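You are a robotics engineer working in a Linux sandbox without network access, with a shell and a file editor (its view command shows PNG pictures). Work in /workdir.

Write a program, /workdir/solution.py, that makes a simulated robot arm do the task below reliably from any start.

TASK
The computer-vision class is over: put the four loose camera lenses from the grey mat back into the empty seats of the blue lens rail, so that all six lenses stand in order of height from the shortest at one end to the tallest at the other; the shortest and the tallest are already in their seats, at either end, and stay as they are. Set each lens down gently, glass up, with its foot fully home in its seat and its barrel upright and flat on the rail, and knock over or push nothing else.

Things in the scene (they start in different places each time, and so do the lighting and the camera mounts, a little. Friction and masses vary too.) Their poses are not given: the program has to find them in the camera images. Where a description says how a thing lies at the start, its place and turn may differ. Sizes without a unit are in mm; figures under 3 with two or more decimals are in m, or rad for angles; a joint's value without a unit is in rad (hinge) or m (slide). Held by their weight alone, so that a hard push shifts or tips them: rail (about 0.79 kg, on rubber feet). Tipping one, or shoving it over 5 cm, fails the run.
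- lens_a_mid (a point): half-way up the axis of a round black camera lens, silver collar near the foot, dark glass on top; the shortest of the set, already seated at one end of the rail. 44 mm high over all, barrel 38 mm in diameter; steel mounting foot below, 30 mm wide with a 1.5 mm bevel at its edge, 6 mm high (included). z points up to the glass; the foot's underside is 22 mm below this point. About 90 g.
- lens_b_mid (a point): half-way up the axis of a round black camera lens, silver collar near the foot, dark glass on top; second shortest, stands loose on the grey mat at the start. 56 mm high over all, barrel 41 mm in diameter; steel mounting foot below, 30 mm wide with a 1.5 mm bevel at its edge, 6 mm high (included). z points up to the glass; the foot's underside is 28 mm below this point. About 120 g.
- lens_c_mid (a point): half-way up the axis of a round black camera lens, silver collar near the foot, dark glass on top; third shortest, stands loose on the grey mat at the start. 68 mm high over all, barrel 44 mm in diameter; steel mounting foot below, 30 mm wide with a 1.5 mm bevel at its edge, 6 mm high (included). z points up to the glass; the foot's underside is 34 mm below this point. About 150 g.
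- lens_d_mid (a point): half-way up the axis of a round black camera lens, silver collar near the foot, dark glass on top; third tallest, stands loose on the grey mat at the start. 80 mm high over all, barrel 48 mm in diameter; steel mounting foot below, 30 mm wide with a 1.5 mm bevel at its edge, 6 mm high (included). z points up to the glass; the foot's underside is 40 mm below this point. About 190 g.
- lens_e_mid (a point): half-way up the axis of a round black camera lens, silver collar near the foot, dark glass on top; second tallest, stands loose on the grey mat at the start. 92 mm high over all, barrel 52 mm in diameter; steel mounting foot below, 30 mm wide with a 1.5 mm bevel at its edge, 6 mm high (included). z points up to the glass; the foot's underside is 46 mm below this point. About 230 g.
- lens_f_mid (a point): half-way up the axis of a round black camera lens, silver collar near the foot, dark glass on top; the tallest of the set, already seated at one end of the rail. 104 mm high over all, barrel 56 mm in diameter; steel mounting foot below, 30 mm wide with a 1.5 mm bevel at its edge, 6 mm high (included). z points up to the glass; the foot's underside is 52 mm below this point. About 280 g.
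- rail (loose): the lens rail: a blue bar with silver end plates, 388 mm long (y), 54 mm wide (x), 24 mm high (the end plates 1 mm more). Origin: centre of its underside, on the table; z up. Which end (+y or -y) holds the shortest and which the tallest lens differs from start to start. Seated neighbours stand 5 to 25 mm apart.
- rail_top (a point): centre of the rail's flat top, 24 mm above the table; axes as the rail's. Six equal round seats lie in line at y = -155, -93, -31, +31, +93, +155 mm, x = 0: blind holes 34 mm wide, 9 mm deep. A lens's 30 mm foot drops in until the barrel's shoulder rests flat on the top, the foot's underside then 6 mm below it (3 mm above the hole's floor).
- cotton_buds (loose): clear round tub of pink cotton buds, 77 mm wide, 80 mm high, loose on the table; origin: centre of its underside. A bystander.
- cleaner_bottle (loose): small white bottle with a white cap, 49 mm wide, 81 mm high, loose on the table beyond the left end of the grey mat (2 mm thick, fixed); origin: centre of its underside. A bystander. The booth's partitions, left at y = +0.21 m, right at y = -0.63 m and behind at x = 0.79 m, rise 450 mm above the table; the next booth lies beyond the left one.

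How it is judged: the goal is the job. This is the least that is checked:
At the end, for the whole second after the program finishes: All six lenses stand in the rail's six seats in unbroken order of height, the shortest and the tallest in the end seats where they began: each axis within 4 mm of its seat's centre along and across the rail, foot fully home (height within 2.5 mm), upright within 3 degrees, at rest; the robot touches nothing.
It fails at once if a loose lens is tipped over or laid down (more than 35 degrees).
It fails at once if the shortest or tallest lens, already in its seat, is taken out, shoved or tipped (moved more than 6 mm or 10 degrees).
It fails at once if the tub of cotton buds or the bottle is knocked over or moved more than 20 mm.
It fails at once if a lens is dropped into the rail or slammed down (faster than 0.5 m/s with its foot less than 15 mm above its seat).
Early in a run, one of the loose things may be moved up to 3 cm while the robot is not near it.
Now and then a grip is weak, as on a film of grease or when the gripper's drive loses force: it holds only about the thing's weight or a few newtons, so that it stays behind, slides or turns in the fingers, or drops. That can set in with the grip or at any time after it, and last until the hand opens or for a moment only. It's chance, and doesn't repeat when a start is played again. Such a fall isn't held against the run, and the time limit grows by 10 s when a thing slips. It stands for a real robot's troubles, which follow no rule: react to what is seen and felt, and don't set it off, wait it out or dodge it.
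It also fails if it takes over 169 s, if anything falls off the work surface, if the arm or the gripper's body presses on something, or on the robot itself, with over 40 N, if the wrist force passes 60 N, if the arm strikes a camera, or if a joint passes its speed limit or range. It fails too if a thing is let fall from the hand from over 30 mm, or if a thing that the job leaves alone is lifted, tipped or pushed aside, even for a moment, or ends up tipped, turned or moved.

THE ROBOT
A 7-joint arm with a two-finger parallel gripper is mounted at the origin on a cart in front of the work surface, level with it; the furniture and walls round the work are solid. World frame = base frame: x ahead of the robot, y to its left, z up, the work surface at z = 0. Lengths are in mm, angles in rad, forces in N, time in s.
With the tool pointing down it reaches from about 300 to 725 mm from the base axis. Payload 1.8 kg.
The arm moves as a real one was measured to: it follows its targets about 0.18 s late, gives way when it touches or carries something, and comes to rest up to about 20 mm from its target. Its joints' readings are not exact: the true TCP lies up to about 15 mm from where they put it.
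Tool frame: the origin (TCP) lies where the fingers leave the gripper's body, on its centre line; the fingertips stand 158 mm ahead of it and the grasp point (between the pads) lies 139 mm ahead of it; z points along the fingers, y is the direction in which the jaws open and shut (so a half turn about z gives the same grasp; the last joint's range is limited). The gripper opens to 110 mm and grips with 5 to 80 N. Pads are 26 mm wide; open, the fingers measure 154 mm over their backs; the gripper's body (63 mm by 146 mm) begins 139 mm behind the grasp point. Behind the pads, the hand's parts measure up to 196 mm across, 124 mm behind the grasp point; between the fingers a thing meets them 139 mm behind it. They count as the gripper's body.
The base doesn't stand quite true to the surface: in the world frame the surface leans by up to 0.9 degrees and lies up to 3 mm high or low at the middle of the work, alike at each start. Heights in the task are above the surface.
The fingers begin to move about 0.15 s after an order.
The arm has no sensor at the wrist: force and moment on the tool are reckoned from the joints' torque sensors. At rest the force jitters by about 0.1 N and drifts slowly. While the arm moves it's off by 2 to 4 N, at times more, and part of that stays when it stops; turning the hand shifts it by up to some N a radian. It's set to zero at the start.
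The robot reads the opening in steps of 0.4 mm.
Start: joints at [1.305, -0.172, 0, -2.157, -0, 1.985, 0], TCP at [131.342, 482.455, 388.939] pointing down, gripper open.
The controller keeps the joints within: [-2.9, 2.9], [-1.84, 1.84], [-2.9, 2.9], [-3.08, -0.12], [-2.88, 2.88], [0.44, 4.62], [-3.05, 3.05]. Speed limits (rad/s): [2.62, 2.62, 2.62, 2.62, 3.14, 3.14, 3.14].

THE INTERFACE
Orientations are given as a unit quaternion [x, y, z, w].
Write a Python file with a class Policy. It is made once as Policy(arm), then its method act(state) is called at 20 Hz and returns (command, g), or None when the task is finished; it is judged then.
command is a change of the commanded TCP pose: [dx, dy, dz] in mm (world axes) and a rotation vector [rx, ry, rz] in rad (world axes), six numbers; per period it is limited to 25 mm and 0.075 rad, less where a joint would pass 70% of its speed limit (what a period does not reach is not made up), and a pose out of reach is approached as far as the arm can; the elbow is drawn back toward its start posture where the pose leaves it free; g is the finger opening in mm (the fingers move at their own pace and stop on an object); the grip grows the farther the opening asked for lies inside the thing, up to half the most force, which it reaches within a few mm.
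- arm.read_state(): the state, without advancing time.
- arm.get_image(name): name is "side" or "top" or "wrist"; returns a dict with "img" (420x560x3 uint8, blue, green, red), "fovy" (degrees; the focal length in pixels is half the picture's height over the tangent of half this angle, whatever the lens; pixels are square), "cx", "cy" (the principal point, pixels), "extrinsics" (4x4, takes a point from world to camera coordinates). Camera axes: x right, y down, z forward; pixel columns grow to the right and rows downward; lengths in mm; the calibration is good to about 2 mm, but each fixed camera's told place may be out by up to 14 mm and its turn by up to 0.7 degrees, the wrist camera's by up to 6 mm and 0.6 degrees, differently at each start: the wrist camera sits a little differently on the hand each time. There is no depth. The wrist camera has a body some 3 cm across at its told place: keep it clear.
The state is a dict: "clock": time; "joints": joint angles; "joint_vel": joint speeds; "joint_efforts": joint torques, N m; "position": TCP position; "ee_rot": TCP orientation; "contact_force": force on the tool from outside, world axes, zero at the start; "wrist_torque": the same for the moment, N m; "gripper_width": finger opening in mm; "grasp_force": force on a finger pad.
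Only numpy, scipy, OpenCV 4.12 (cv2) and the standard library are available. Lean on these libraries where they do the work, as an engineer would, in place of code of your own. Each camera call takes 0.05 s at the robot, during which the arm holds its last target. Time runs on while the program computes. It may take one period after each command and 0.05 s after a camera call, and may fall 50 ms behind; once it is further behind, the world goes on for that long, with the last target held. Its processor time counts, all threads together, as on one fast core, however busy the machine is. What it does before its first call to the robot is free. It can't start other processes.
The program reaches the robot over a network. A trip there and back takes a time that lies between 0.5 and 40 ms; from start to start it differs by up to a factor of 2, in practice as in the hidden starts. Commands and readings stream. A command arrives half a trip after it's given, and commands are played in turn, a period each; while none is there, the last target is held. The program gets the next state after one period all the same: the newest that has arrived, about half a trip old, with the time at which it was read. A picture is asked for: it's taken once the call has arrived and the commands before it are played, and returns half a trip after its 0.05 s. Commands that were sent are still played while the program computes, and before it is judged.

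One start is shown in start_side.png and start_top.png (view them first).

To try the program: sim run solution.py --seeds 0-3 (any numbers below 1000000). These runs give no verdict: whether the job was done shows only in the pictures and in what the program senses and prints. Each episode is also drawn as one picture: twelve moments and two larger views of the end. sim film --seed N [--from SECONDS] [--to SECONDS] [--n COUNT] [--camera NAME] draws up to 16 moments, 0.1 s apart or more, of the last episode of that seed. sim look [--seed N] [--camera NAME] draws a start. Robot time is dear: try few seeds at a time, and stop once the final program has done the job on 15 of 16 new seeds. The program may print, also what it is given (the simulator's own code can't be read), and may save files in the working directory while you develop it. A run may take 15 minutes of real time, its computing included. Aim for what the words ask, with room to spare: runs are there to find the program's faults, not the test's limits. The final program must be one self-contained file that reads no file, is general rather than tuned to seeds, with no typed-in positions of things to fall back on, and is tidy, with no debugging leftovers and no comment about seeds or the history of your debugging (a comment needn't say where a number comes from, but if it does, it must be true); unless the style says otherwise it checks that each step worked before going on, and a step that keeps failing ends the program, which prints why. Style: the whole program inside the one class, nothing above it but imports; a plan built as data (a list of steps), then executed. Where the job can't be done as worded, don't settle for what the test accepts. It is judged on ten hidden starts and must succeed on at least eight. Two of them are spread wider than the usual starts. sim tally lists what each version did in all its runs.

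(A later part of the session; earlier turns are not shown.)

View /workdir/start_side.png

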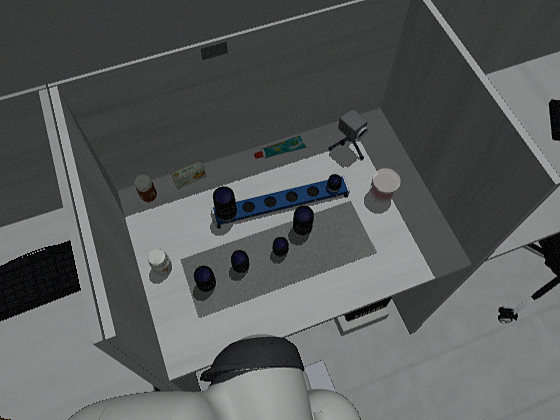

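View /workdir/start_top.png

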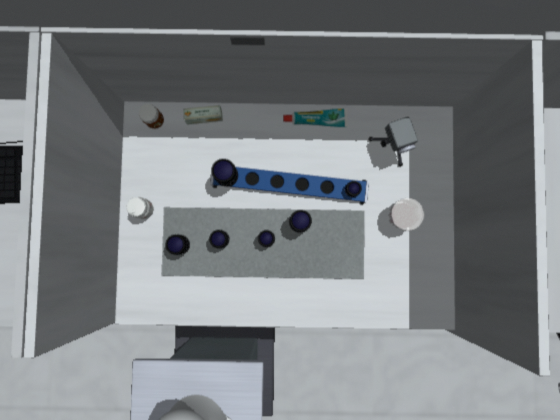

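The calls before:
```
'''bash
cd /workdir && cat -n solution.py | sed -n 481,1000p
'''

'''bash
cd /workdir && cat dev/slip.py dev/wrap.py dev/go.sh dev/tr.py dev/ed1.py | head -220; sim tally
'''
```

```text
   481	        routes, effort = [], []
   482	        for rank, stand_off in enumerate(self.STAND_OFFS):
   483	            stand = (seat @ (*stand_off, 0, 1))[:2]
   484	            for via, via_yaw in itertools.product((foot[:2], stand, gate, *vias), (yaw, seat_yaw)):
   485	                routes.append([(*foot[:2], 0, yaw), (*via, 0, via_yaw), (*stand, 0, seat_yaw),
   486	                               (*gate, 0, seat_yaw), (*seat[:2, 3], 0, seat_yaw)])
   487	                effort.append(50 * rank + 10 * max(0, stand[1] - self.LEFT_LIMIT))
   488	        routes = np.array(routes)
   489	        legs = np.diff(routes, axis=1)
   490	        lengths = np.hypot(np.linalg.norm(legs[..., :2], axis=2), 60 * legs[..., 3])
   491	        effort += lengths.sum(axis=1) + 30 * (lengths > 1).sum(axis=1)
   492	        points = routes[:, :-1, None] + legs[:, :, None] * np.linspace(0, 1, 16)[:, None]
   493	        for extra in (0, 45, 85, 110):
   494	            height = max(seat[2, 3] + self.FOOT_HEIGHT + self.SKIM + extra, foot[2])
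   495	            points[..., 2] = routes[..., 2] = height
   496	            gaps = self._clearance(name, 2 * self.RADIUS[name], points, obstacles)
   497	            least = np.minimum(6, gaps[0, 0, 0] - 0.5)
   498	            gaps = gaps.min(axis=(1, 2))
   499	            blocked = (gaps < least).any(axis=1)
   500	            hindrance = 10 * np.maximum(0, 15 - gaps).sum(axis=1) + 1000 * blocked
   501	            best = np.argmin(effort + hindrance)
   502	            if not blocked[best]:
   503	                break
   504	        return routes[best, :3], hindrance[best] + 15 * extra
   505	
   506	    # ------------------------------------------------------------------ finding things
   507	
   508	    def _look(self):
   509	        return self._view(self.arm.get_image("wrist"))
   510	
   511	    def _view(self, picture):
   512	        """The camera's pose and, for each kind of outline, an image that rises across it outward."""
   513	        blue, green, red = cv2.split(cv2.GaussianBlur(picture["img"].astype(np.float32), (0, 0), 0.8))
   514	        purple = cv2.GaussianBlur(np.minimum(blue - green, blue - 3 * green + 2 * red), (0, 0), 1.5)
   515	        view = dict(told_hand=np.linalg.inv(self.told_mount @ picture["extrinsics"]), jacobian=self._jacobian(),
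   516	                    focal=blue.shape[0] / 2 / np.tan(np.radians(picture["fovy"]) / 2),
   517	                    centre=np.array([picture["cx"], picture["cy"]]),
   518	                    purple=purple / (green + 20),
   519	                    finger=(blue - red) / 30,
   520	                    barrel=np.log((blue + green + red) / 3 + 20) / 2,
   521	                    glass=(green - blue) / 60,
   522	                    floor=(blue - red) / (blue + red + 20),
   523	                    rim=(blue - red) / 60,
   524	                    rail=(red - blue) / 60)
   525	        return self._place_camera(view)
   526	
   527	    def _place_camera(self, view):
   528	        view["hand"] = self._moved(view["told_hand"], view["jacobian"] @ self.joint_errors)
   529	        view["camera"] = view["hand"] @ self.mount
   530	        return view
   531	
   532	    def _glass_spots(self, view, level):
   533	        """Pixels at the middle of the purple glass of lenses about this high, the clearest first."""
   534	        size = 0.6 * view["focal"] * 17 / (view["camera"][2, 3] - level)
   535	        purple = np.clip(view["purple"], 0, 0.25)
   536	        blobs = cv2.GaussianBlur(purple, (0, 0), size) - cv2.GaussianBlur(purple, (0, 0), 2 * size)
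   537	        rows, columns = np.nonzero((blobs == ndimage.maximum_filter(blobs, int(6 * size))) & (blobs > 0.008))
   538	        return np.c_[columns, rows][np.argsort(-blobs[rows, columns])].astype(float)
   539	
   540	    def _find_rail(self, view):
   541	        """Takes the two lenses with the most blue between them for the ends, and fits the rail there."""
   542	        grid = np.array(list(itertools.product((-22, 0, 22), np.arange(-124, 125, 15.5), (0,))))
   543	        level = self.rail_level or self.RAIL_HEIGHT
   544	        candidates = []
   545	        for pair in itertools.combinations(self._glass_spots(view, 80)[:6], 2):
   546	            ends = sorted(pair, key=lambda spot: self._apparent_size(view, spot))
   547	            short, tall = (self._on_level(view, spot, level - self.FOOT_HEIGHT + self.HEIGHT[name])
   548	                           for spot, name in zip(ends, "af"))
   549	            if abs(np.linalg.norm((tall - short)[:2]) - 2 * self.SEAT_Y[-1]) < 25:
   550	                sign = 1 if tall[1] > short[1] else -1
   551	                dx, dy = sign * (tall - short)[:2]
   552	                pose = self._upright((*(tall + short)[:2] / 2, level), np.arctan2(-dx, dy))
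   553	                blueness = self._sample(view["floor"], self._project(view, pose, grid)[None]).mean()
   554	                candidates.append((blueness, sign, pose))
   555	        if not candidates:
   556	            raise RuntimeError("no two lenses stand a rail's length apart")
   557	        _, sign, self.rail = max(candidates, key=lambda candidate: candidate[0])
   558	        self.seat_y = {name: sign * y for name, y in zip("abcdef", self.SEAT_Y)}
   559	        self._measure_rail(view, (10, 10, 1 if self.rail_level else 6, .7, .2, 2), 14)
   560	
   561	    def _measure_rail(self, view, spread, search):
   562	        """Slides the rail's outline up to this many mm to where it matches best, and fits it there."""
   563	        visible = self._visible(view, self._lenses(view), True)
   564	        parts = self._rail_outline(view, self.rail)
   565	        steps = np.arange(-search, search + 1, 2)
   566	        shifts = np.array(list(itertools.product(steps, steps, (0,))))
   567	        match = 0
   568	        for image, starts, ends, _, _ in parts:
   569	            if len(starts):
   570	                points = ((starts + ends) / 2 + shifts[:, None]).reshape(-1, 3)
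   571	                pixels = self._project(view, self.rail, points).reshape(len(shifts), -1, 2)
   572	                across = 2 * self._normals(view, self.rail, starts, ends)
   573	                rise = self._sample(view[image], pixels + across) - self._sample(view[image], pixels - across)
   574	                match = match + (np.clip(rise, -0.25, 0.25) * self._in_sight(visible, pixels)).sum(axis=1)
   575	        fit = self._fit_rail(view, self.rail @ self._upright(shifts[np.argmax(match)], 0), spread, (5, 3, 2))
   576	        if fit["agreeing"][0] < max(8, 0.5 * fit["counts"][0]):
   577	            raise RuntimeError("the rail's seats can't be made out")
   578	        self.rail = fit["pose"]
   579	
   580	    def _apparent_size(self, view, spot):
   581	        """How far, in mm, the outline of the lens at this spot lies outside that of a middling one."""
   582	        sizes = view.setdefault("sizes", {})
   583	        if tuple(spot) not in sizes:
   584	            foot = self._on_level(view, spot, self.HEIGHT["d"]) - (0, 0, self.HEIGHT["d"])
   585	            fit = self._fit(view, lambda pose: self._lens_outline(view, "d", pose, 10.0), self._upright(foot, 0),
   586	                            (10, 10, .1, .1, .1, .1), (6, 4, 3), self._visible(view, [], True))
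   587	            sizes[tuple(spot)] = fit["swell"].mean()
   588	        return sizes[tuple(spot)]
   589	
   590	    def _update_neighbours(self, view, target):
   591	        """Refits the other loose lenses that are in the picture, even if they were moved a little."""
   592	        spots = self._glass_spots(view, 80)[:8]
   593	        for name, pose in self.loose.items():
   594	            spot = self._own_spot(view, spots, name, pose)
   595	            if name != target and spot is not None:
   596	                fit = self._fit_standing(view, name, spot, pose[2, 3])
   597	                if fit["quality"] > 0.5 and fit["counts"][1] > 36:
   598	                    self.loose[name] = fit["pose"]
   599	
   600	    def _own_spot(self, view, spots, name, pose):
   601	        """The clearest spot near where this lens's glass should show that isn't nearer to another's."""
   602	        poses = {**dict(self._lenses(view)), name: pose}
   603	        tops = {other: (at @ (0, 0, self.HEIGHT[other], 1))[:3] for other, at in poses.items()}
   604	        for spot in spots:
   605	            distances = {other: np.linalg.norm(self._on_level(view, spot, top[2]) - top) for other, top in tops.items()}
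   606	            if distances[name] < 48 and min(distances, key=distances.get) == name:
   607	                return spot
   608	        return None
   609	
   610	    def _search_lens(self, view, name, guess):
   611	        """The pose of a lens near the guess: first its glass is found, then which way its barrel points."""
   612	        height = self.HEIGHT[name]
   613	        level = (guess @ (0, 0, height, 1))[2]
   614	        spot = self._own_spot(view, self._glass_spots(view, level), name, guess)
   615	        if spot is None:
   616	            raise RuntimeError("the lens isn't where it was")
   617	        start = self._square(self._on_level(view, spot, level) - height * self.rail[:3, 2], self._yaw(view["hand"]))
   618	        glass = self._lens_outline(view, name, start, 0.6)[1:]
   619	        start = self._fit(view, lambda at: glass, start, (10, 10, 25, .1, .1, .1), (12, 5, 3),
   620	                          self._visible(view, [], False))["pose"]
   621	        best = self._fit_lens(view, name, start, (4, 4, 6, 1, 1), (6, 3, 2))
   622	        if best["quality"] < 0.75:
   623	            needed = best["quality"] + 0.12
   624	            for lean, way in itertools.product(np.radians((10, 25)), np.arange(8) * np.pi / 4):
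   625	                turn = self._moved(np.eye(4), (0, 0, height, lean * np.cos(way), lean * np.sin(way), 0))
   626	                fit = self._fit_lens(view, name, start @ turn @ self._upright((0, 0, -height), 0),
   627	                                     (10, 10, 8, 6, 6), (7, 2))
   628	                if fit["quality"] > max(needed, best["quality"]):
   629	                    best = fit
   630	        if best["quality"] < 0.45:
   631	            raise RuntimeError("the lens's outline can't be made out")
   632	        return best["pose"]
   633	
   634	    def _fit_standing(self, view, name, spot, level):
   635	        top = self._on_level(view, spot, level + self.HEIGHT[name])
   636	        return self._fit_lens(view, name, self._upright((*top[:2], level), 0), (8, 8, 3, .5, .5), (8, 4, 2))
   637	
   638	    def _fit_lens(self, view, name, pose, spread, reaches):
   639	        beside_jaws = abs((np.linalg.inv(view["hand"]) @ pose)[1, 3]) > 12
   640	        gripped = self.state["gripper_width"] < 2 * self.RADIUS[name]
   641	        others = [item for item in self._lenses(view) if item[0] != name]
   642	        pose = pose @ self._upright((0, 0, 0), self._yaw(view["hand"]) - self._yaw(pose))
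   643	        return self._fit(view, lambda at: self._lens_outline(view, name, at, 0.6), pose, (*spread, .1), reaches,
   644	                         self._visible(view, others, beside_jaws or gripped), self._visible(view, [], beside_jaws))
   645	
   646	    def _fit_rail(self, view, pose, spread, reaches):
   647	        return self._fit(view, lambda at: self._rail_outline(view, at), pose,
   648	                         spread, reaches, self._visible(view, self._lenses(view), True))
   649	
   650	    def _lenses(self, view):
   651	        poses = {**self.loose, **{name: self._seat(name) for name in self.seated}}
   652	        if self.held:
   653	            poses[self.held] = view["hand"] @ self.in_hand
   654	        return list(poses.items())
   655	
   656	    def _visible(self, view, lenses, mask_fingers):
   657	        """The pixels that these lenses and the hand don't cover."""
   658	        solids = [(pose, np.vstack([self._ring(self.RADIUS[name] + 2, z) for z in (self.FOOT_HEIGHT, self.HEIGHT[name])]))
   659	                  for name, pose in lenses]
   660	        profile = ((0, self.TIP), (12, 4), (24, 39), (40, 67), (70, 130), (0, 130))
   661	        for side in (1, -1) if mask_fingers else ():
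   662	            solids.append((view["hand"], [(x, side * (self.state["gripper_width"] / 2 + y), z)
   663	                                          for x in (-14, 14) for y, z in profile]))
   664	        covered = np.zeros(view["purple"].shape, np.uint8)
   665	        for pose, points in solids:
   666	            pixels = np.clip(self._project(view, pose, points), -5000, 5000)
   667	            cv2.fillConvexPoly(covered, cv2.convexHull(pixels.astype(np.int32)), 1)
   668	        covered[-35:] = covered[0] = covered[:, 0] = covered[:, -1] = 1
   669	        return cv2.dilate(covered, np.ones((7, 7), np.uint8)) == 0
   670	
   671	    # ------------------------------------------------------------------ outlines and their fit
   672	    # An outline is a list of (image, starts, ends, swell, spread of swell): short pieces of edge that
   673	    # run anticlockwise as seen, and by how many pixels the blurred edge is expected to show outside them.
   674	
   675	    def _lens_outline(self, view, name, pose, spread):
   676	        """The black barrel and the glass; close up without the top ring, which may shine."""
   677	        radius, height = self.RADIUS[name], self.HEIGHT[name]
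   678	        rims = np.vstack([self._ring(radius - self.END_TAPER, self.COLLAR_TOP), self._ring(radius, 0.6 * height),
   679	                          self._ring(radius - self.END_TAPER, height)])
   680	        pixels = self._project(view, pose, rims).astype(np.float32)
   681	        hull = rims[cv2.convexHull(pixels, clockwise=True, returnPoints=False)[:, 0]]
   682	        close_up = view["camera"][2, 3] - pose[2, 3] < 320
   683	        pieces = [self._line(a, b, 1 if a[2] == b[2] else 7) for a, b in zip(hull, np.roll(hull, -1, axis=0))
   684	                  if not (close_up and a[2] == b[2] == height and (hull[:, 2] < height).any())]
   685	        glass = self._ring(radius - self.GLASS_RIM, height - self.GLASS_RECESS, 72)
   686	        return [("barrel", *map(np.vstack, zip(*pieces)), -0.5, spread),
   687	                ("glass", glass, np.roll(glass, -1, axis=0), 0.0, spread / 10)]
   688	
   689	    def _rail_outline(self, view, pose):
   690	        """The near rims of the empty seats, the far edges of their floors and the bar's free sides."""
   691	        camera = (np.linalg.inv(pose) @ view["camera"])[:3, 3]
   692	        centres = np.array([(0, self.seat_y[name], 0) for name in self.LOOSE if name not in self.seated])
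   693	        ring = self._ring(self.SEAT_RADIUS, 0)
   694	        starts, ends = ring + centres[:, None], np.roll(ring, -1, axis=0) + centres[:, None]
   695	        near = ((camera - starts) * ring).sum(axis=2) > 0
   696	        down = (0, 0, -self.SEAT_DEPTH)
   697	        corner = np.array([self.BAR_HALF_WIDTH, 180, -self.BAR_CHAMFER])
   698	        sides = [self._line(corner * (side, -side, 1), corner * (side, side, 1), 60)
   699	                 for side in (1, -1) if side * camera[0] < self.BAR_HALF_WIDTH]
   700	        return [("rim", starts[near], ends[near], 0.0, 0.05),
   701	                ("floor", starts[~near] + down, ends[~near] + down, -1.0, 0.7),
   702	                ("rail", *map(np.vstack, zip(*sides)), 0.0, 0.5)]
   703	
   704	    def _fit(self, view, outline, guess, spread, reaches, *masks):
   705	        """Moves a pose, within its spread (mm, degrees), until its outline lies on the picture's edges.
   706	
   707	        `masks` tell for each part of the outline, or all alike, where it can be seen. Returns the pose, for
   708	        each part the swell and the counts of pieces in sight and agreeing, and the share that agree.
   709	        """
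   710	        parts = outline(guess)
   711	        prior = np.r_[np.zeros(6), [part[3] for part in parts]]
   712	        spread = np.r_[spread, [part[4] for part in parts]]
   713	
   714	        def posed(x):
   715	            return guess @ self._moved(np.eye(4), np.r_[x[:3], np.radians(x[3:6])])
   716	
   717	        def misfit(x):
   718	            return ((edges - self._project(view, posed(x), points)) * normals).sum(axis=1) - x[6 + kind]
   719	
   720	        def residuals(x):
   721	            return np.r_[misfit(x), 0.7 * (x - prior) / spread]
   722	
   723	        def loss(z):
   724	            """Cauchy for the edges, plain squares for the prior."""
   725	            edge = np.arange(len(z)) < len(points)
   726	            return np.where(edge, [np.log1p(z), 1 / (1 + z), 0 * z], [z, 1 + 0 * z, 0 * z])
   727	
   728	        x = prior
   729	        for reach in reaches:
   730	            found = [self._edges(view, view[image], starts, ends, posed(x), reach, mask)
   731	                     for (image, starts, ends, _, _), mask in zip(outline(posed(x)), itertools.cycle(masks))]
   732	            kind = np.repeat(np.arange(len(found)), [len(part[0]) for part in found])
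   733	            points, edges, normals = (np.vstack([part[k] for part in found]) for k in range(3))
   734	            counts = [part[3] for part in found]
   735	            if len(points) < 10:
   736	                return dict(pose=guess, swell=prior[6:], counts=counts, agreeing=[0] * len(parts), quality=0.0)
   737	            x = least_squares(residuals, x, loss=loss, f_scale=max(0.5, reach / 6), x_scale=spread,
   738	                              ftol=1e-3, max_nfev=12).x
   739	        agreeing = np.bincount(kind[abs(misfit(x)) < 1.2], minlength=len(parts))
   740	        return dict(pose=posed(x), swell=x[6:], counts=counts, agreeing=agreeing, quality=sum(agreeing) / sum(counts))
   741	
   742	    def _edges(self, view, image, starts, ends, pose, reach, visible):
   743	        """Looks across each piece for the steepest rise: model points, edge pixels, normals, count in sight."""
   744	        points = (starts + ends) / 2
   745	        pixels = self._project(view, pose, points)
   746	        normals = self._normals(view, pose, starts, ends)
   747	        seen = self._in_sight(visible, pixels)
   748	        points, pixels, normals = points[seen], pixels[seen], normals[seen]
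   749	        if not seen.any():
   750	            return points, pixels, normals, 0
   751	        profiles = self._sample(image, pixels[:, None] + normals[:, None] * np.arange(-reach - 3, reach + 4)[:, None])
   752	        rise = profiles[:, 2:] - profiles[:, :-2]
   753	        peak = rise[:, 1:-1].argmax(axis=1) + 1
   754	        before, top, after = (rise[np.arange(len(peak)), peak + k] for k in (-1, 0, 1))
   755	        offset = peak - reach - 2 + np.clip((before - after) / 2 / np.minimum(before - 2 * top + after, -1e-6), -1, 1)
   756	        clear = top > max(0.015, 0.25 * np.median(top))
   757	        return points[clear], (pixels + normals * offset[:, None])[clear], normals[clear], len(points)
   758	
   759	    def _normals(self, view, pose, starts, ends):
   760	        along = self._project(view, pose, ends) - self._project(view, pose, starts)
   761	        return along[:, ::-1] * (-1, 1) / (np.linalg.norm(along, axis=1, keepdims=True) + 1e-9)
   762	
   763	    @staticmethod
   764	    def _in_sight(visible, pixels):
   765	        columns, rows = np.moveaxis(pixels.astype(int), -1, 0)
   766	        return visible[np.clip(rows, 0, visible.shape[0] - 1), np.clip(columns, 0, visible.shape[1] - 1)]
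   767	
   768	    # ------------------------------------------------------------------ moving
   769	
   770	    def _tool(self):
   771	        pose = np.eye(4)
   772	        pose[:3, :3] = Rotation.from_quat(self.state["ee_rot"]).as_matrix()
   773	        pose[:3, 3] = self.state["position"]
   774	        return pose
   775	
   776	    def _hand(self):
   777	        return self._moved(self._tool() @ self.TOOL_TO_HAND, self._jacobian() @ self.joint_errors)
   778	
   779	    def _jacobian(self):
   780	        """Of the grasp point, in mm and rad."""
   781	        frame, axes, origins = np.eye(4), [], []
   782	        for (offset, length, twist), angle in zip(self.LINKS, self.state["joints"]):
   783	            frame = frame @ self._moved(np.eye(4), (offset, 0, 0, twist * np.pi / 2, 0, 0))
   784	            frame = frame @ self._upright((0, 0, length), angle)
   785	            axes.append(frame[:3, 2])
   786	            origins.append(frame[:3, 3])
   787	        return np.c_[np.cross(axes, (self._tool() @ self.TOOL_TO_HAND)[:3, 3] - origins), axes].T
   788	
   789	    @staticmethod
   790	    def _shifted(jacobian, offset):
   791	        """The Jacobian of another point that moves with the hand."""
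   792	        return np.vstack([jacobian[:3] + np.cross(jacobian[3:].T, offset).T, jacobian[3:]])
   793	
   794	    def _stiffness(self, jacobian):
   795	        """N m at the joints for each rad by which they fall short of their targets."""
   796	        at_flange = self._shifted(jacobian, self.FLANGE * self.goal[:3, 2])
   797	        at_flange[:3] /= 1000
   798	        return self.JOINT_SPRINGS + at_flange.T @ self.FLANGE_SPRINGS @ at_flange
   799	
   800	    def _hold_here(self):
   801	        self.goal = self.expected = self._hand()
   802	        self.recent = collections.deque([self.goal] * 4, maxlen=4)
   803	        self.clock = self.state["clock"]
   804	
   805	    def _servo(self, goal):
   806	        """One period's command toward a hand pose.
   807	
   808	        The hand is held to the path that a lagging arm without friction would take. The trim makes up
   809	        for the sag; the drag, between -1 and 1, remembers which way each joint's friction must be beaten.
   810	        """
   811	        periods = min(12, round((self.state["clock"] - self.clock) / self.PERIOD))
   812	        for pose in [self.goal] * (periods - 1) + [goal]:
   813	            self.recent.append(pose)
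   814	            self.expected = self._moved(self.expected, 0.3 * self._twist(self.expected, self.recent[0]))
   815	        jacobian = self._jacobian()
   816	        inverse = np.linalg.pinv(jacobian)
   817	        speed_error = 0.3 * self._twist(self.expected, self.recent[1]) / self.PERIOD - jacobian @ self.state["joint_vel"]
   818	        error = inverse @ (self._twist(self._hand(), self.expected) + 0.14 * speed_error)
   819	        step = inverse @ self._twist(self.goal, goal)
   820	        gain = 2.5 * self.PERIOD / (1 + np.linalg.norm(step) / self.PERIOD)
   821	        self.trim = np.clip(self.trim + gain * np.clip(error, -0.008, 0.008), -0.06, 0.06)
   822	        self.drag = np.clip(0.92 * self.drag + 2000 * step + 120 * error, -1, 1)
   823	        offset = self.trim + 0.5 * error + np.linalg.solve(self._stiffness(jacobian), 0.85 * self.FRICTION * self.drag)
   824	        target = self._moved(goal, jacobian @ (offset - self.joint_errors)) @ np.linalg.inv(self.TOOL_TO_HAND)
   825	        command = self._twist(self.sent, target)
   826	        command /= max(1, np.linalg.norm(command[:3]) / 24, np.linalg.norm(command[3:]) / 0.07)
   827	        self.sent, self.goal, self.clock = self._moved(self.sent, command), goal, self.state["clock"]
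   828	        return command
   829	
   830	    def _wait(self, seconds):
   831	        for _ in range(round(seconds / self.PERIOD)):
   832	            yield self._servo(self.goal)
   833	
   834	    def _settle(self, tolerance):
   835	        """Waits, for a limited time, until the hand rests this near its goal."""
   836	        steady = 0
   837	        for _ in range(30):
   838	            yield self._servo(self.goal)
   839	            error = self._twist(self._hand(), self.goal)
   840	            near = np.linalg.norm(error[:3] * (1, 1, 0.5)) < tolerance and np.linalg.norm(error[3:]) < 0.012 * tolerance
   841	            steady = steady + 1 if near else 0
   842	            if steady == 3:
   843	                return
   844	
   845	    def _move(self, goal, speed, guard=None):
   846	        """Moves straight with this top speed; if guarded, watches the force and a held lens."""
   847	        start, force = self.goal, self.state["contact_force"]
   848	        twist = self._twist(start, goal)
   849	        distance, angle = np.linalg.norm(twist[:3]), np.linalg.norm(twist[3:])
   850	        seconds = np.pi / 2 * max(distance / speed, angle / 1.1, np.sqrt(distance / 400), np.sqrt(angle / 2))
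   851	        periods = max(1, round(seconds / self.PERIOD))
   852	        for period in range(1, periods + 1):
   853	            yield self._servo(self._moved(start, twist * (1 - np.cos(np.pi * period / periods)) / 2))
   854	            if guard and np.linalg.norm(self.state["contact_force"] - force) > guard:
   855	                raise RuntimeError("the hand met something")
   856	            if guard and self.held:
   857	                self._feel_grip()
   858	                if period % 4 == 0:
   859	                    self._check_grip(self._look())
   860	
   861	    def _lower(self, goal):
   862	        """Creeps toward a pose below until the held lens bears on something, then eases off."""
   863	        start = self.goal
   864	        twist = self._twist(start, goal)
   865	        periods = max(1, round(np.linalg.norm(twist[:3]) / 12 / self.PERIOD))
   866	        forces, trims = [self.state["contact_force"][2]], [self.trim]
   867	        for period in range(1, periods + 12):
   868	            yield self._servo(self._moved(start, twist * min(1, period / periods)))
   869	            forces.append(self.state["contact_force"][2])
   870	            trims.append(self.trim)
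   871	            behind = self._hand()[2, 3] - self.expected[2, 3]
   872	            if forces[-1] - np.median(forces) > (5 if behind > 1.5 else 9):
   873	                break
   874	        self.trim = trims[max(0, len(trims) - 8)]
   875	        self._hold_here()
   876	        yield from self._wait(0.15)
   877	
   878	    def _rise(self):
   879	        height = max(self.goal[2, 3], self._mat_level() + self.CRUISE)
   880	        yield from self._move(self._moved(self.goal, (0, 0, height - self.goal[2, 3], 0, 0, 0)), 160)
   881	
   882	    # ------------------------------------------------------------------ geometry
   883	
   884	    @staticmethod
   885	    def _upright(point, yaw):
   886	        cos, sin = np.cos(yaw), np.sin(yaw)
   887	        return np.array([[cos, -sin, 0, point[0]], [sin, cos, 0, point[1]], [0, 0, 1, point[2]], [0, 0, 0, 1]])
   888	
   889	    def _level(self, pose):
   890	        return self._upright(pose[:3, 3], self._yaw(pose))
   891	
   892	    def _square(self, point, yaw):
   893	        """A pose that stands square on the table."""
   894	        return self._moved(self._upright(point, yaw), np.r_[0, 0, 0, np.cross((0, 0, 1), self.rail[:3, 2])])
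   895	
   896	    @staticmethod
   897	    def _yaw(pose):
   898	        return np.arctan2(pose[1, 0], pose[0, 0])
   899	
   900	    @staticmethod
   901	    def _tilt(pose):
   902	        return np.degrees(np.arccos(min(1, pose[2, 2])))
   903	
   904	    @staticmethod
   905	    def _twist(start, end):
   906	        """The shift and the rotation vector, in world axes, from one pose to another."""
   907	        return np.r_[end[:3, 3] - start[:3, 3], Rotation.from_matrix(end[:3, :3] @ start[:3, :3].T).as_rotvec()]
   908	
   909	    @staticmethod
   910	    def _moved(pose, twist):
   911	        moved = pose.copy()
   912	        moved[:3, :3] = cv2.Rodrigues(np.array(twist[3:], float))[0] @ pose[:3, :3]
   913	        moved[:3, 3] += twist[:3]
   914	        return moved
   915	
   916	    @staticmethod
   917	    def _ring(radius, z, count=48):
   918	        angles = np.linspace(0, 2 * np.pi, count, endpoint=False)
   919	        return np.c_[radius * np.cos(angles), radius * np.sin(angles), np.full(count, float(z))]
   920	
   921	    @staticmethod
   922	    def _line(start, end, count):
   923	        points = np.linspace(start, end, count + 1)
   924	        return points[:-1], points[1:]
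   925	
   926	    @staticmethod
   927	    def _project(view, pose, points):
   928	        to_camera = np.linalg.solve(view["camera"], pose)
   929	        points = points @ to_camera[:3, :3].T + to_camera[:3, 3]
   930	        return view["focal"] * points[:, :2] / np.maximum(points[:, 2:], 1) + view["centre"]
   931	
   932	    @staticmethod
   933	    def _on_level(view, pixel, z):
   934	        """The point at height z that shows at this pixel."""
   935	        ray = view["camera"][:3, :3] @ np.r_[(pixel - view["centre"]) / view["focal"], 1]
   936	        return view["camera"][:3, 3] + ray * (z - view["camera"][2, 3]) / ray[2]
   937	
   938	    @staticmethod
   939	    def _sample(image, pixels):
   940	        return cv2.remap(image, pixels.astype(np.float32), None, cv2.INTER_LINEAR, borderMode=cv2.BORDER_REPLICATE)
```

```text

_P2=Policy
class Policy(_P2):
    weak=None;done=()
    def act(s,st):
        if s.weak:
            st=dict(st,grasp_force=40. if s.weak[1] else 14.,gripper_width=st['gripper_width']-(2.5 if st['gripper_width']>2*s.RADIUS[s.weak[0]]-2 else 0))
        r=super().act(st)
        if r is None: return r
        if s.held and s.held not in s.done and not s.weak:
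            if not s.done and not hasattr(s,'k0'): s.k0=int(abs(s.rail[1,3]))%4
            x=s._off_seat(s.held,s._hand()@s.in_hand)[:3,3];case=(len(s.done)+s.k0)%4
            sp=np.linalg.norm((s.goal-s._hand())[:2,3])
            if [s.tag.startswith('carry') and sp>18 and x[2]>10,'insert' in s.tag and x[0]>-46,'insert' in s.tag and x[0]>-32,'insert' in s.tag and x[0]>-16][case]:
                s.weak=(s.held,case in (0,2) or s.k0%2);s.done+=(s.held,);print('\n%.1f SLIP'%st['clock'],s.weak,'case',case,x)
        if s.weak:
            d=2*s.RADIUS[s.weak[0]]
            if r[1]>d: s.weak=None
            else: r=(r[0],d+.3 if st['gripper_width']>d-5 else r[1])
        return r

import pickle as _pk, time as _t, copy as _cp, traceback as _tb
np.set_printoptions(precision=2,suppress=True,linewidth=170)
_Base=Policy
class Policy(_Base):
    def __init__(s,arm):
        super().__init__(arm); s.L=dict(st=[],pics=[],fits=[],ev=[]); s.tag=''
    def act(s,st):
        try: r=super().act(st)
        except Exception: _tb.print_exc(); r=None
        if s.goal is not None: s.L['st'].append((st,s.goal,s.expected,s.trim,s.opening,s.tag,s._hand()))
        if r is None or st['clock']>165 and not hasattr(s,'sv'):
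            s.sv=1; fn='/workdir/dev/logs/%d.pk'%(_t.time()*10%1e7); s.save(fn); print('log',fn)
        return r
    def save(s,fn):
        I=[x['p']['img'] for x in s.L['pics']]
        for k in range(0,len(I),60): np.save(fn.replace('logs','imgs')[:-3]+'_%d.npy'%(k//60),np.array(I[k:k+60]))
        _pk.dump(dict(s.L,pics=[dict(x,p=dict(x['p'],img=None)) for x in s.L['pics']]),open(fn,'wb'))
    def _view(s,p):
        v=super()._view(p)
        s.L['pics'].append(dict(p=p,tag=s.tag,snap=_cp.deepcopy({k:getattr(s,k) for k in 'state mount told_mount joint_errors rail_level rail seat_y loose seated held in_hand'.split()})));return v
    def _fit(s,view,outline,guess,spread,reaches,*visible):
        t=_t.process_time();f=super()._fit(view,outline,guess,spread,reaches,*visible)
        pix=[s._project(view,f['pose'],(a+b)/2) for _,a,b,_,_ in outline(f['pose'])]
        s.L['fits'].append(dict(f,count=sum(f['counts']),pic=len(s.L['pics'])-1,kind=outline(guess)[0][0],guess=guess,hand=view['hand'],pix=np.vstack(pix),t=s.state['clock'],tag=s.tag,cpu=_t.process_time()-t,reaches=reaches));return f
    def _apparent_size(s,v,sp):
        r=super()._apparent_size(v,sp);s.sizes=np.sort(list(v['sizes'].values()));return r
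    def _order(s):
        o=super()._order();print('order',o,'rail',s.rail[:3,3],'dq',s.joint_errors*1e3,'sizes',s.sizes);return o
    def _route(s,*a):
        r=super()._route(*a)
        if s.held: s.L['ev'].append(r); 
        if s.held and r[1]>400: print('  high route',r[0][0,2],r[1])
        return r
    def _lower(s,goal):
        s.tag+='/low'; i=len(s.L['st']); yield from super()._lower(goal)
        F=np.array([x[0]['contact_force'] for x in s.L['st'][i:]]);F=F-F[0]
        e=np.linalg.inv(s._seat(s.held))@s._hand()@s.in_hand
        print('%.1f'%s.state['clock'],s.held,'low: foot',e[:3,3],'Fmax',abs(F).max(0),end=' ')
    def _release(s,n):
        s.tag='release '+n
        e=np.linalg.inv(s._seat(n))@s._hand()@s.in_hand;print('| seen',e[:3,3],'up',s.rail[:2,2]*57,'w %.1f'%(s.state['gripper_width']-2*s.RADIUS[n]),end=' ')
        try: yield from super()._release(n)
        finally:
            f=s.L['fits'][-1];e=np.linalg.inv(s._seat(n))@f['pose'];print('| free',e[:3,3],'tilt %.1f q %.2f'%(s._tilt(e),f['quality']))
    _release.__name__='_release'
def _mk(n):
    def g(s,*a):
        s.tag=n[1:]+' '+str(a[0] if a else ''); return (yield from getattr(_Base,n)(s,*a))
    g.__name__=n; return g
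for _n in '_calibrate_camera _calibrate_arm _enter_booth _survey _approach _reach _grip _carry _insert _set_down'.split(): setattr(Policy,_n,_mk(_n))
cd /workdir; cat solution.py dev/wrap.py $2 > dev/dbg.py; sim run dev/dbg.py --seeds $1
import sys,pickle,numpy as np
sys.path.insert(0,'/workdir');from solution import Policy as P
np.set_printoptions(precision=1,suppress=True,linewidth=200,floatmode='fixed')
L=pickle.load(open('/workdir/dev/logs/%s.pk'%sys.argv[1],'rb'));p=P(None)
for st,g,e,tr,o,tag,h in L['st'][::int(sys.argv[4]) if len(sys.argv)>4 else 2]:
    if float(sys.argv[2])<=st['clock']<=float(sys.argv[3]):
        k=[1,1,1,57,57,57]
        print('%.2f %-10s'%(st['clock'],tag),h[:3,3],'err',p._twist(e,h)*k,'togo',(g-h)[:3,3],'F',st['contact_force'],'w %.1f/%.0f gf %.1f'%(st['gripper_width'],o,st['grasp_force']),np.round(tr*1e3).astype(int))
import re
s=open('solution.py').read()
def rep(a,b,n=1):
    global s
    assert s.count(a)>=1,a
    s=s.replace(a,b)
def fn(name,new):
    global s
    m=re.search(r'    def %s\(.*?(?=\n    def |\n    @|\n    # ----)'%name,s,re.S); assert m,name
    s=s[:m.start()]+new.strip('\n')+'\n'+s[m.end():] if new.strip() else s[:m.start()]+s[m.end()+1:]
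version 1, dev/p0.py: 2 runs, on seeds 0-1; peak wrist force 0 N, highest fall 0 mm, largest shift of a thing to be left alone 0 mm
version 2, dev/p1.py: 1 runs, on seeds 2; peak wrist force 2 N, highest fall 0 mm, largest shift of a thing to be left alone 0 mm
version 3, dev/dbg.py: 1 runs, on seeds 2; peak wrist force 18 N, highest fall 112 mm, largest shift of a thing to be left alone 0 mm
version 4, dev/dbg.py: 1 runs, on seeds 2; peak wrist force 3 N, highest fall 1 mm, largest shift of a thing to be left alone 0 mm
version 5, dev/dbg.py: 2 runs, on seeds 11-12; peak wrist force 6 N, highest fall 0 mm, largest shift of a thing to be left alone 0 mm
version 6, dev/dbg.py: 4 runs, on seeds 13-16; peak wrist force 7 N, highest fall 0 mm, largest shift of a thing to be left alone 0 mm
version 7, dev/dbg.py: 2 runs, on seeds 17-18; peak wrist force 6 N, highest fall 0 mm, largest shift of a thing to be left alone 0 mm
version 8, dev/dbg.py: 2 runs, on seeds 19-20; peak wrist force 20 N, highest fall 23 mm, largest shift of a thing to be left alone 47 mm
The program as it stands hasn't run.
```

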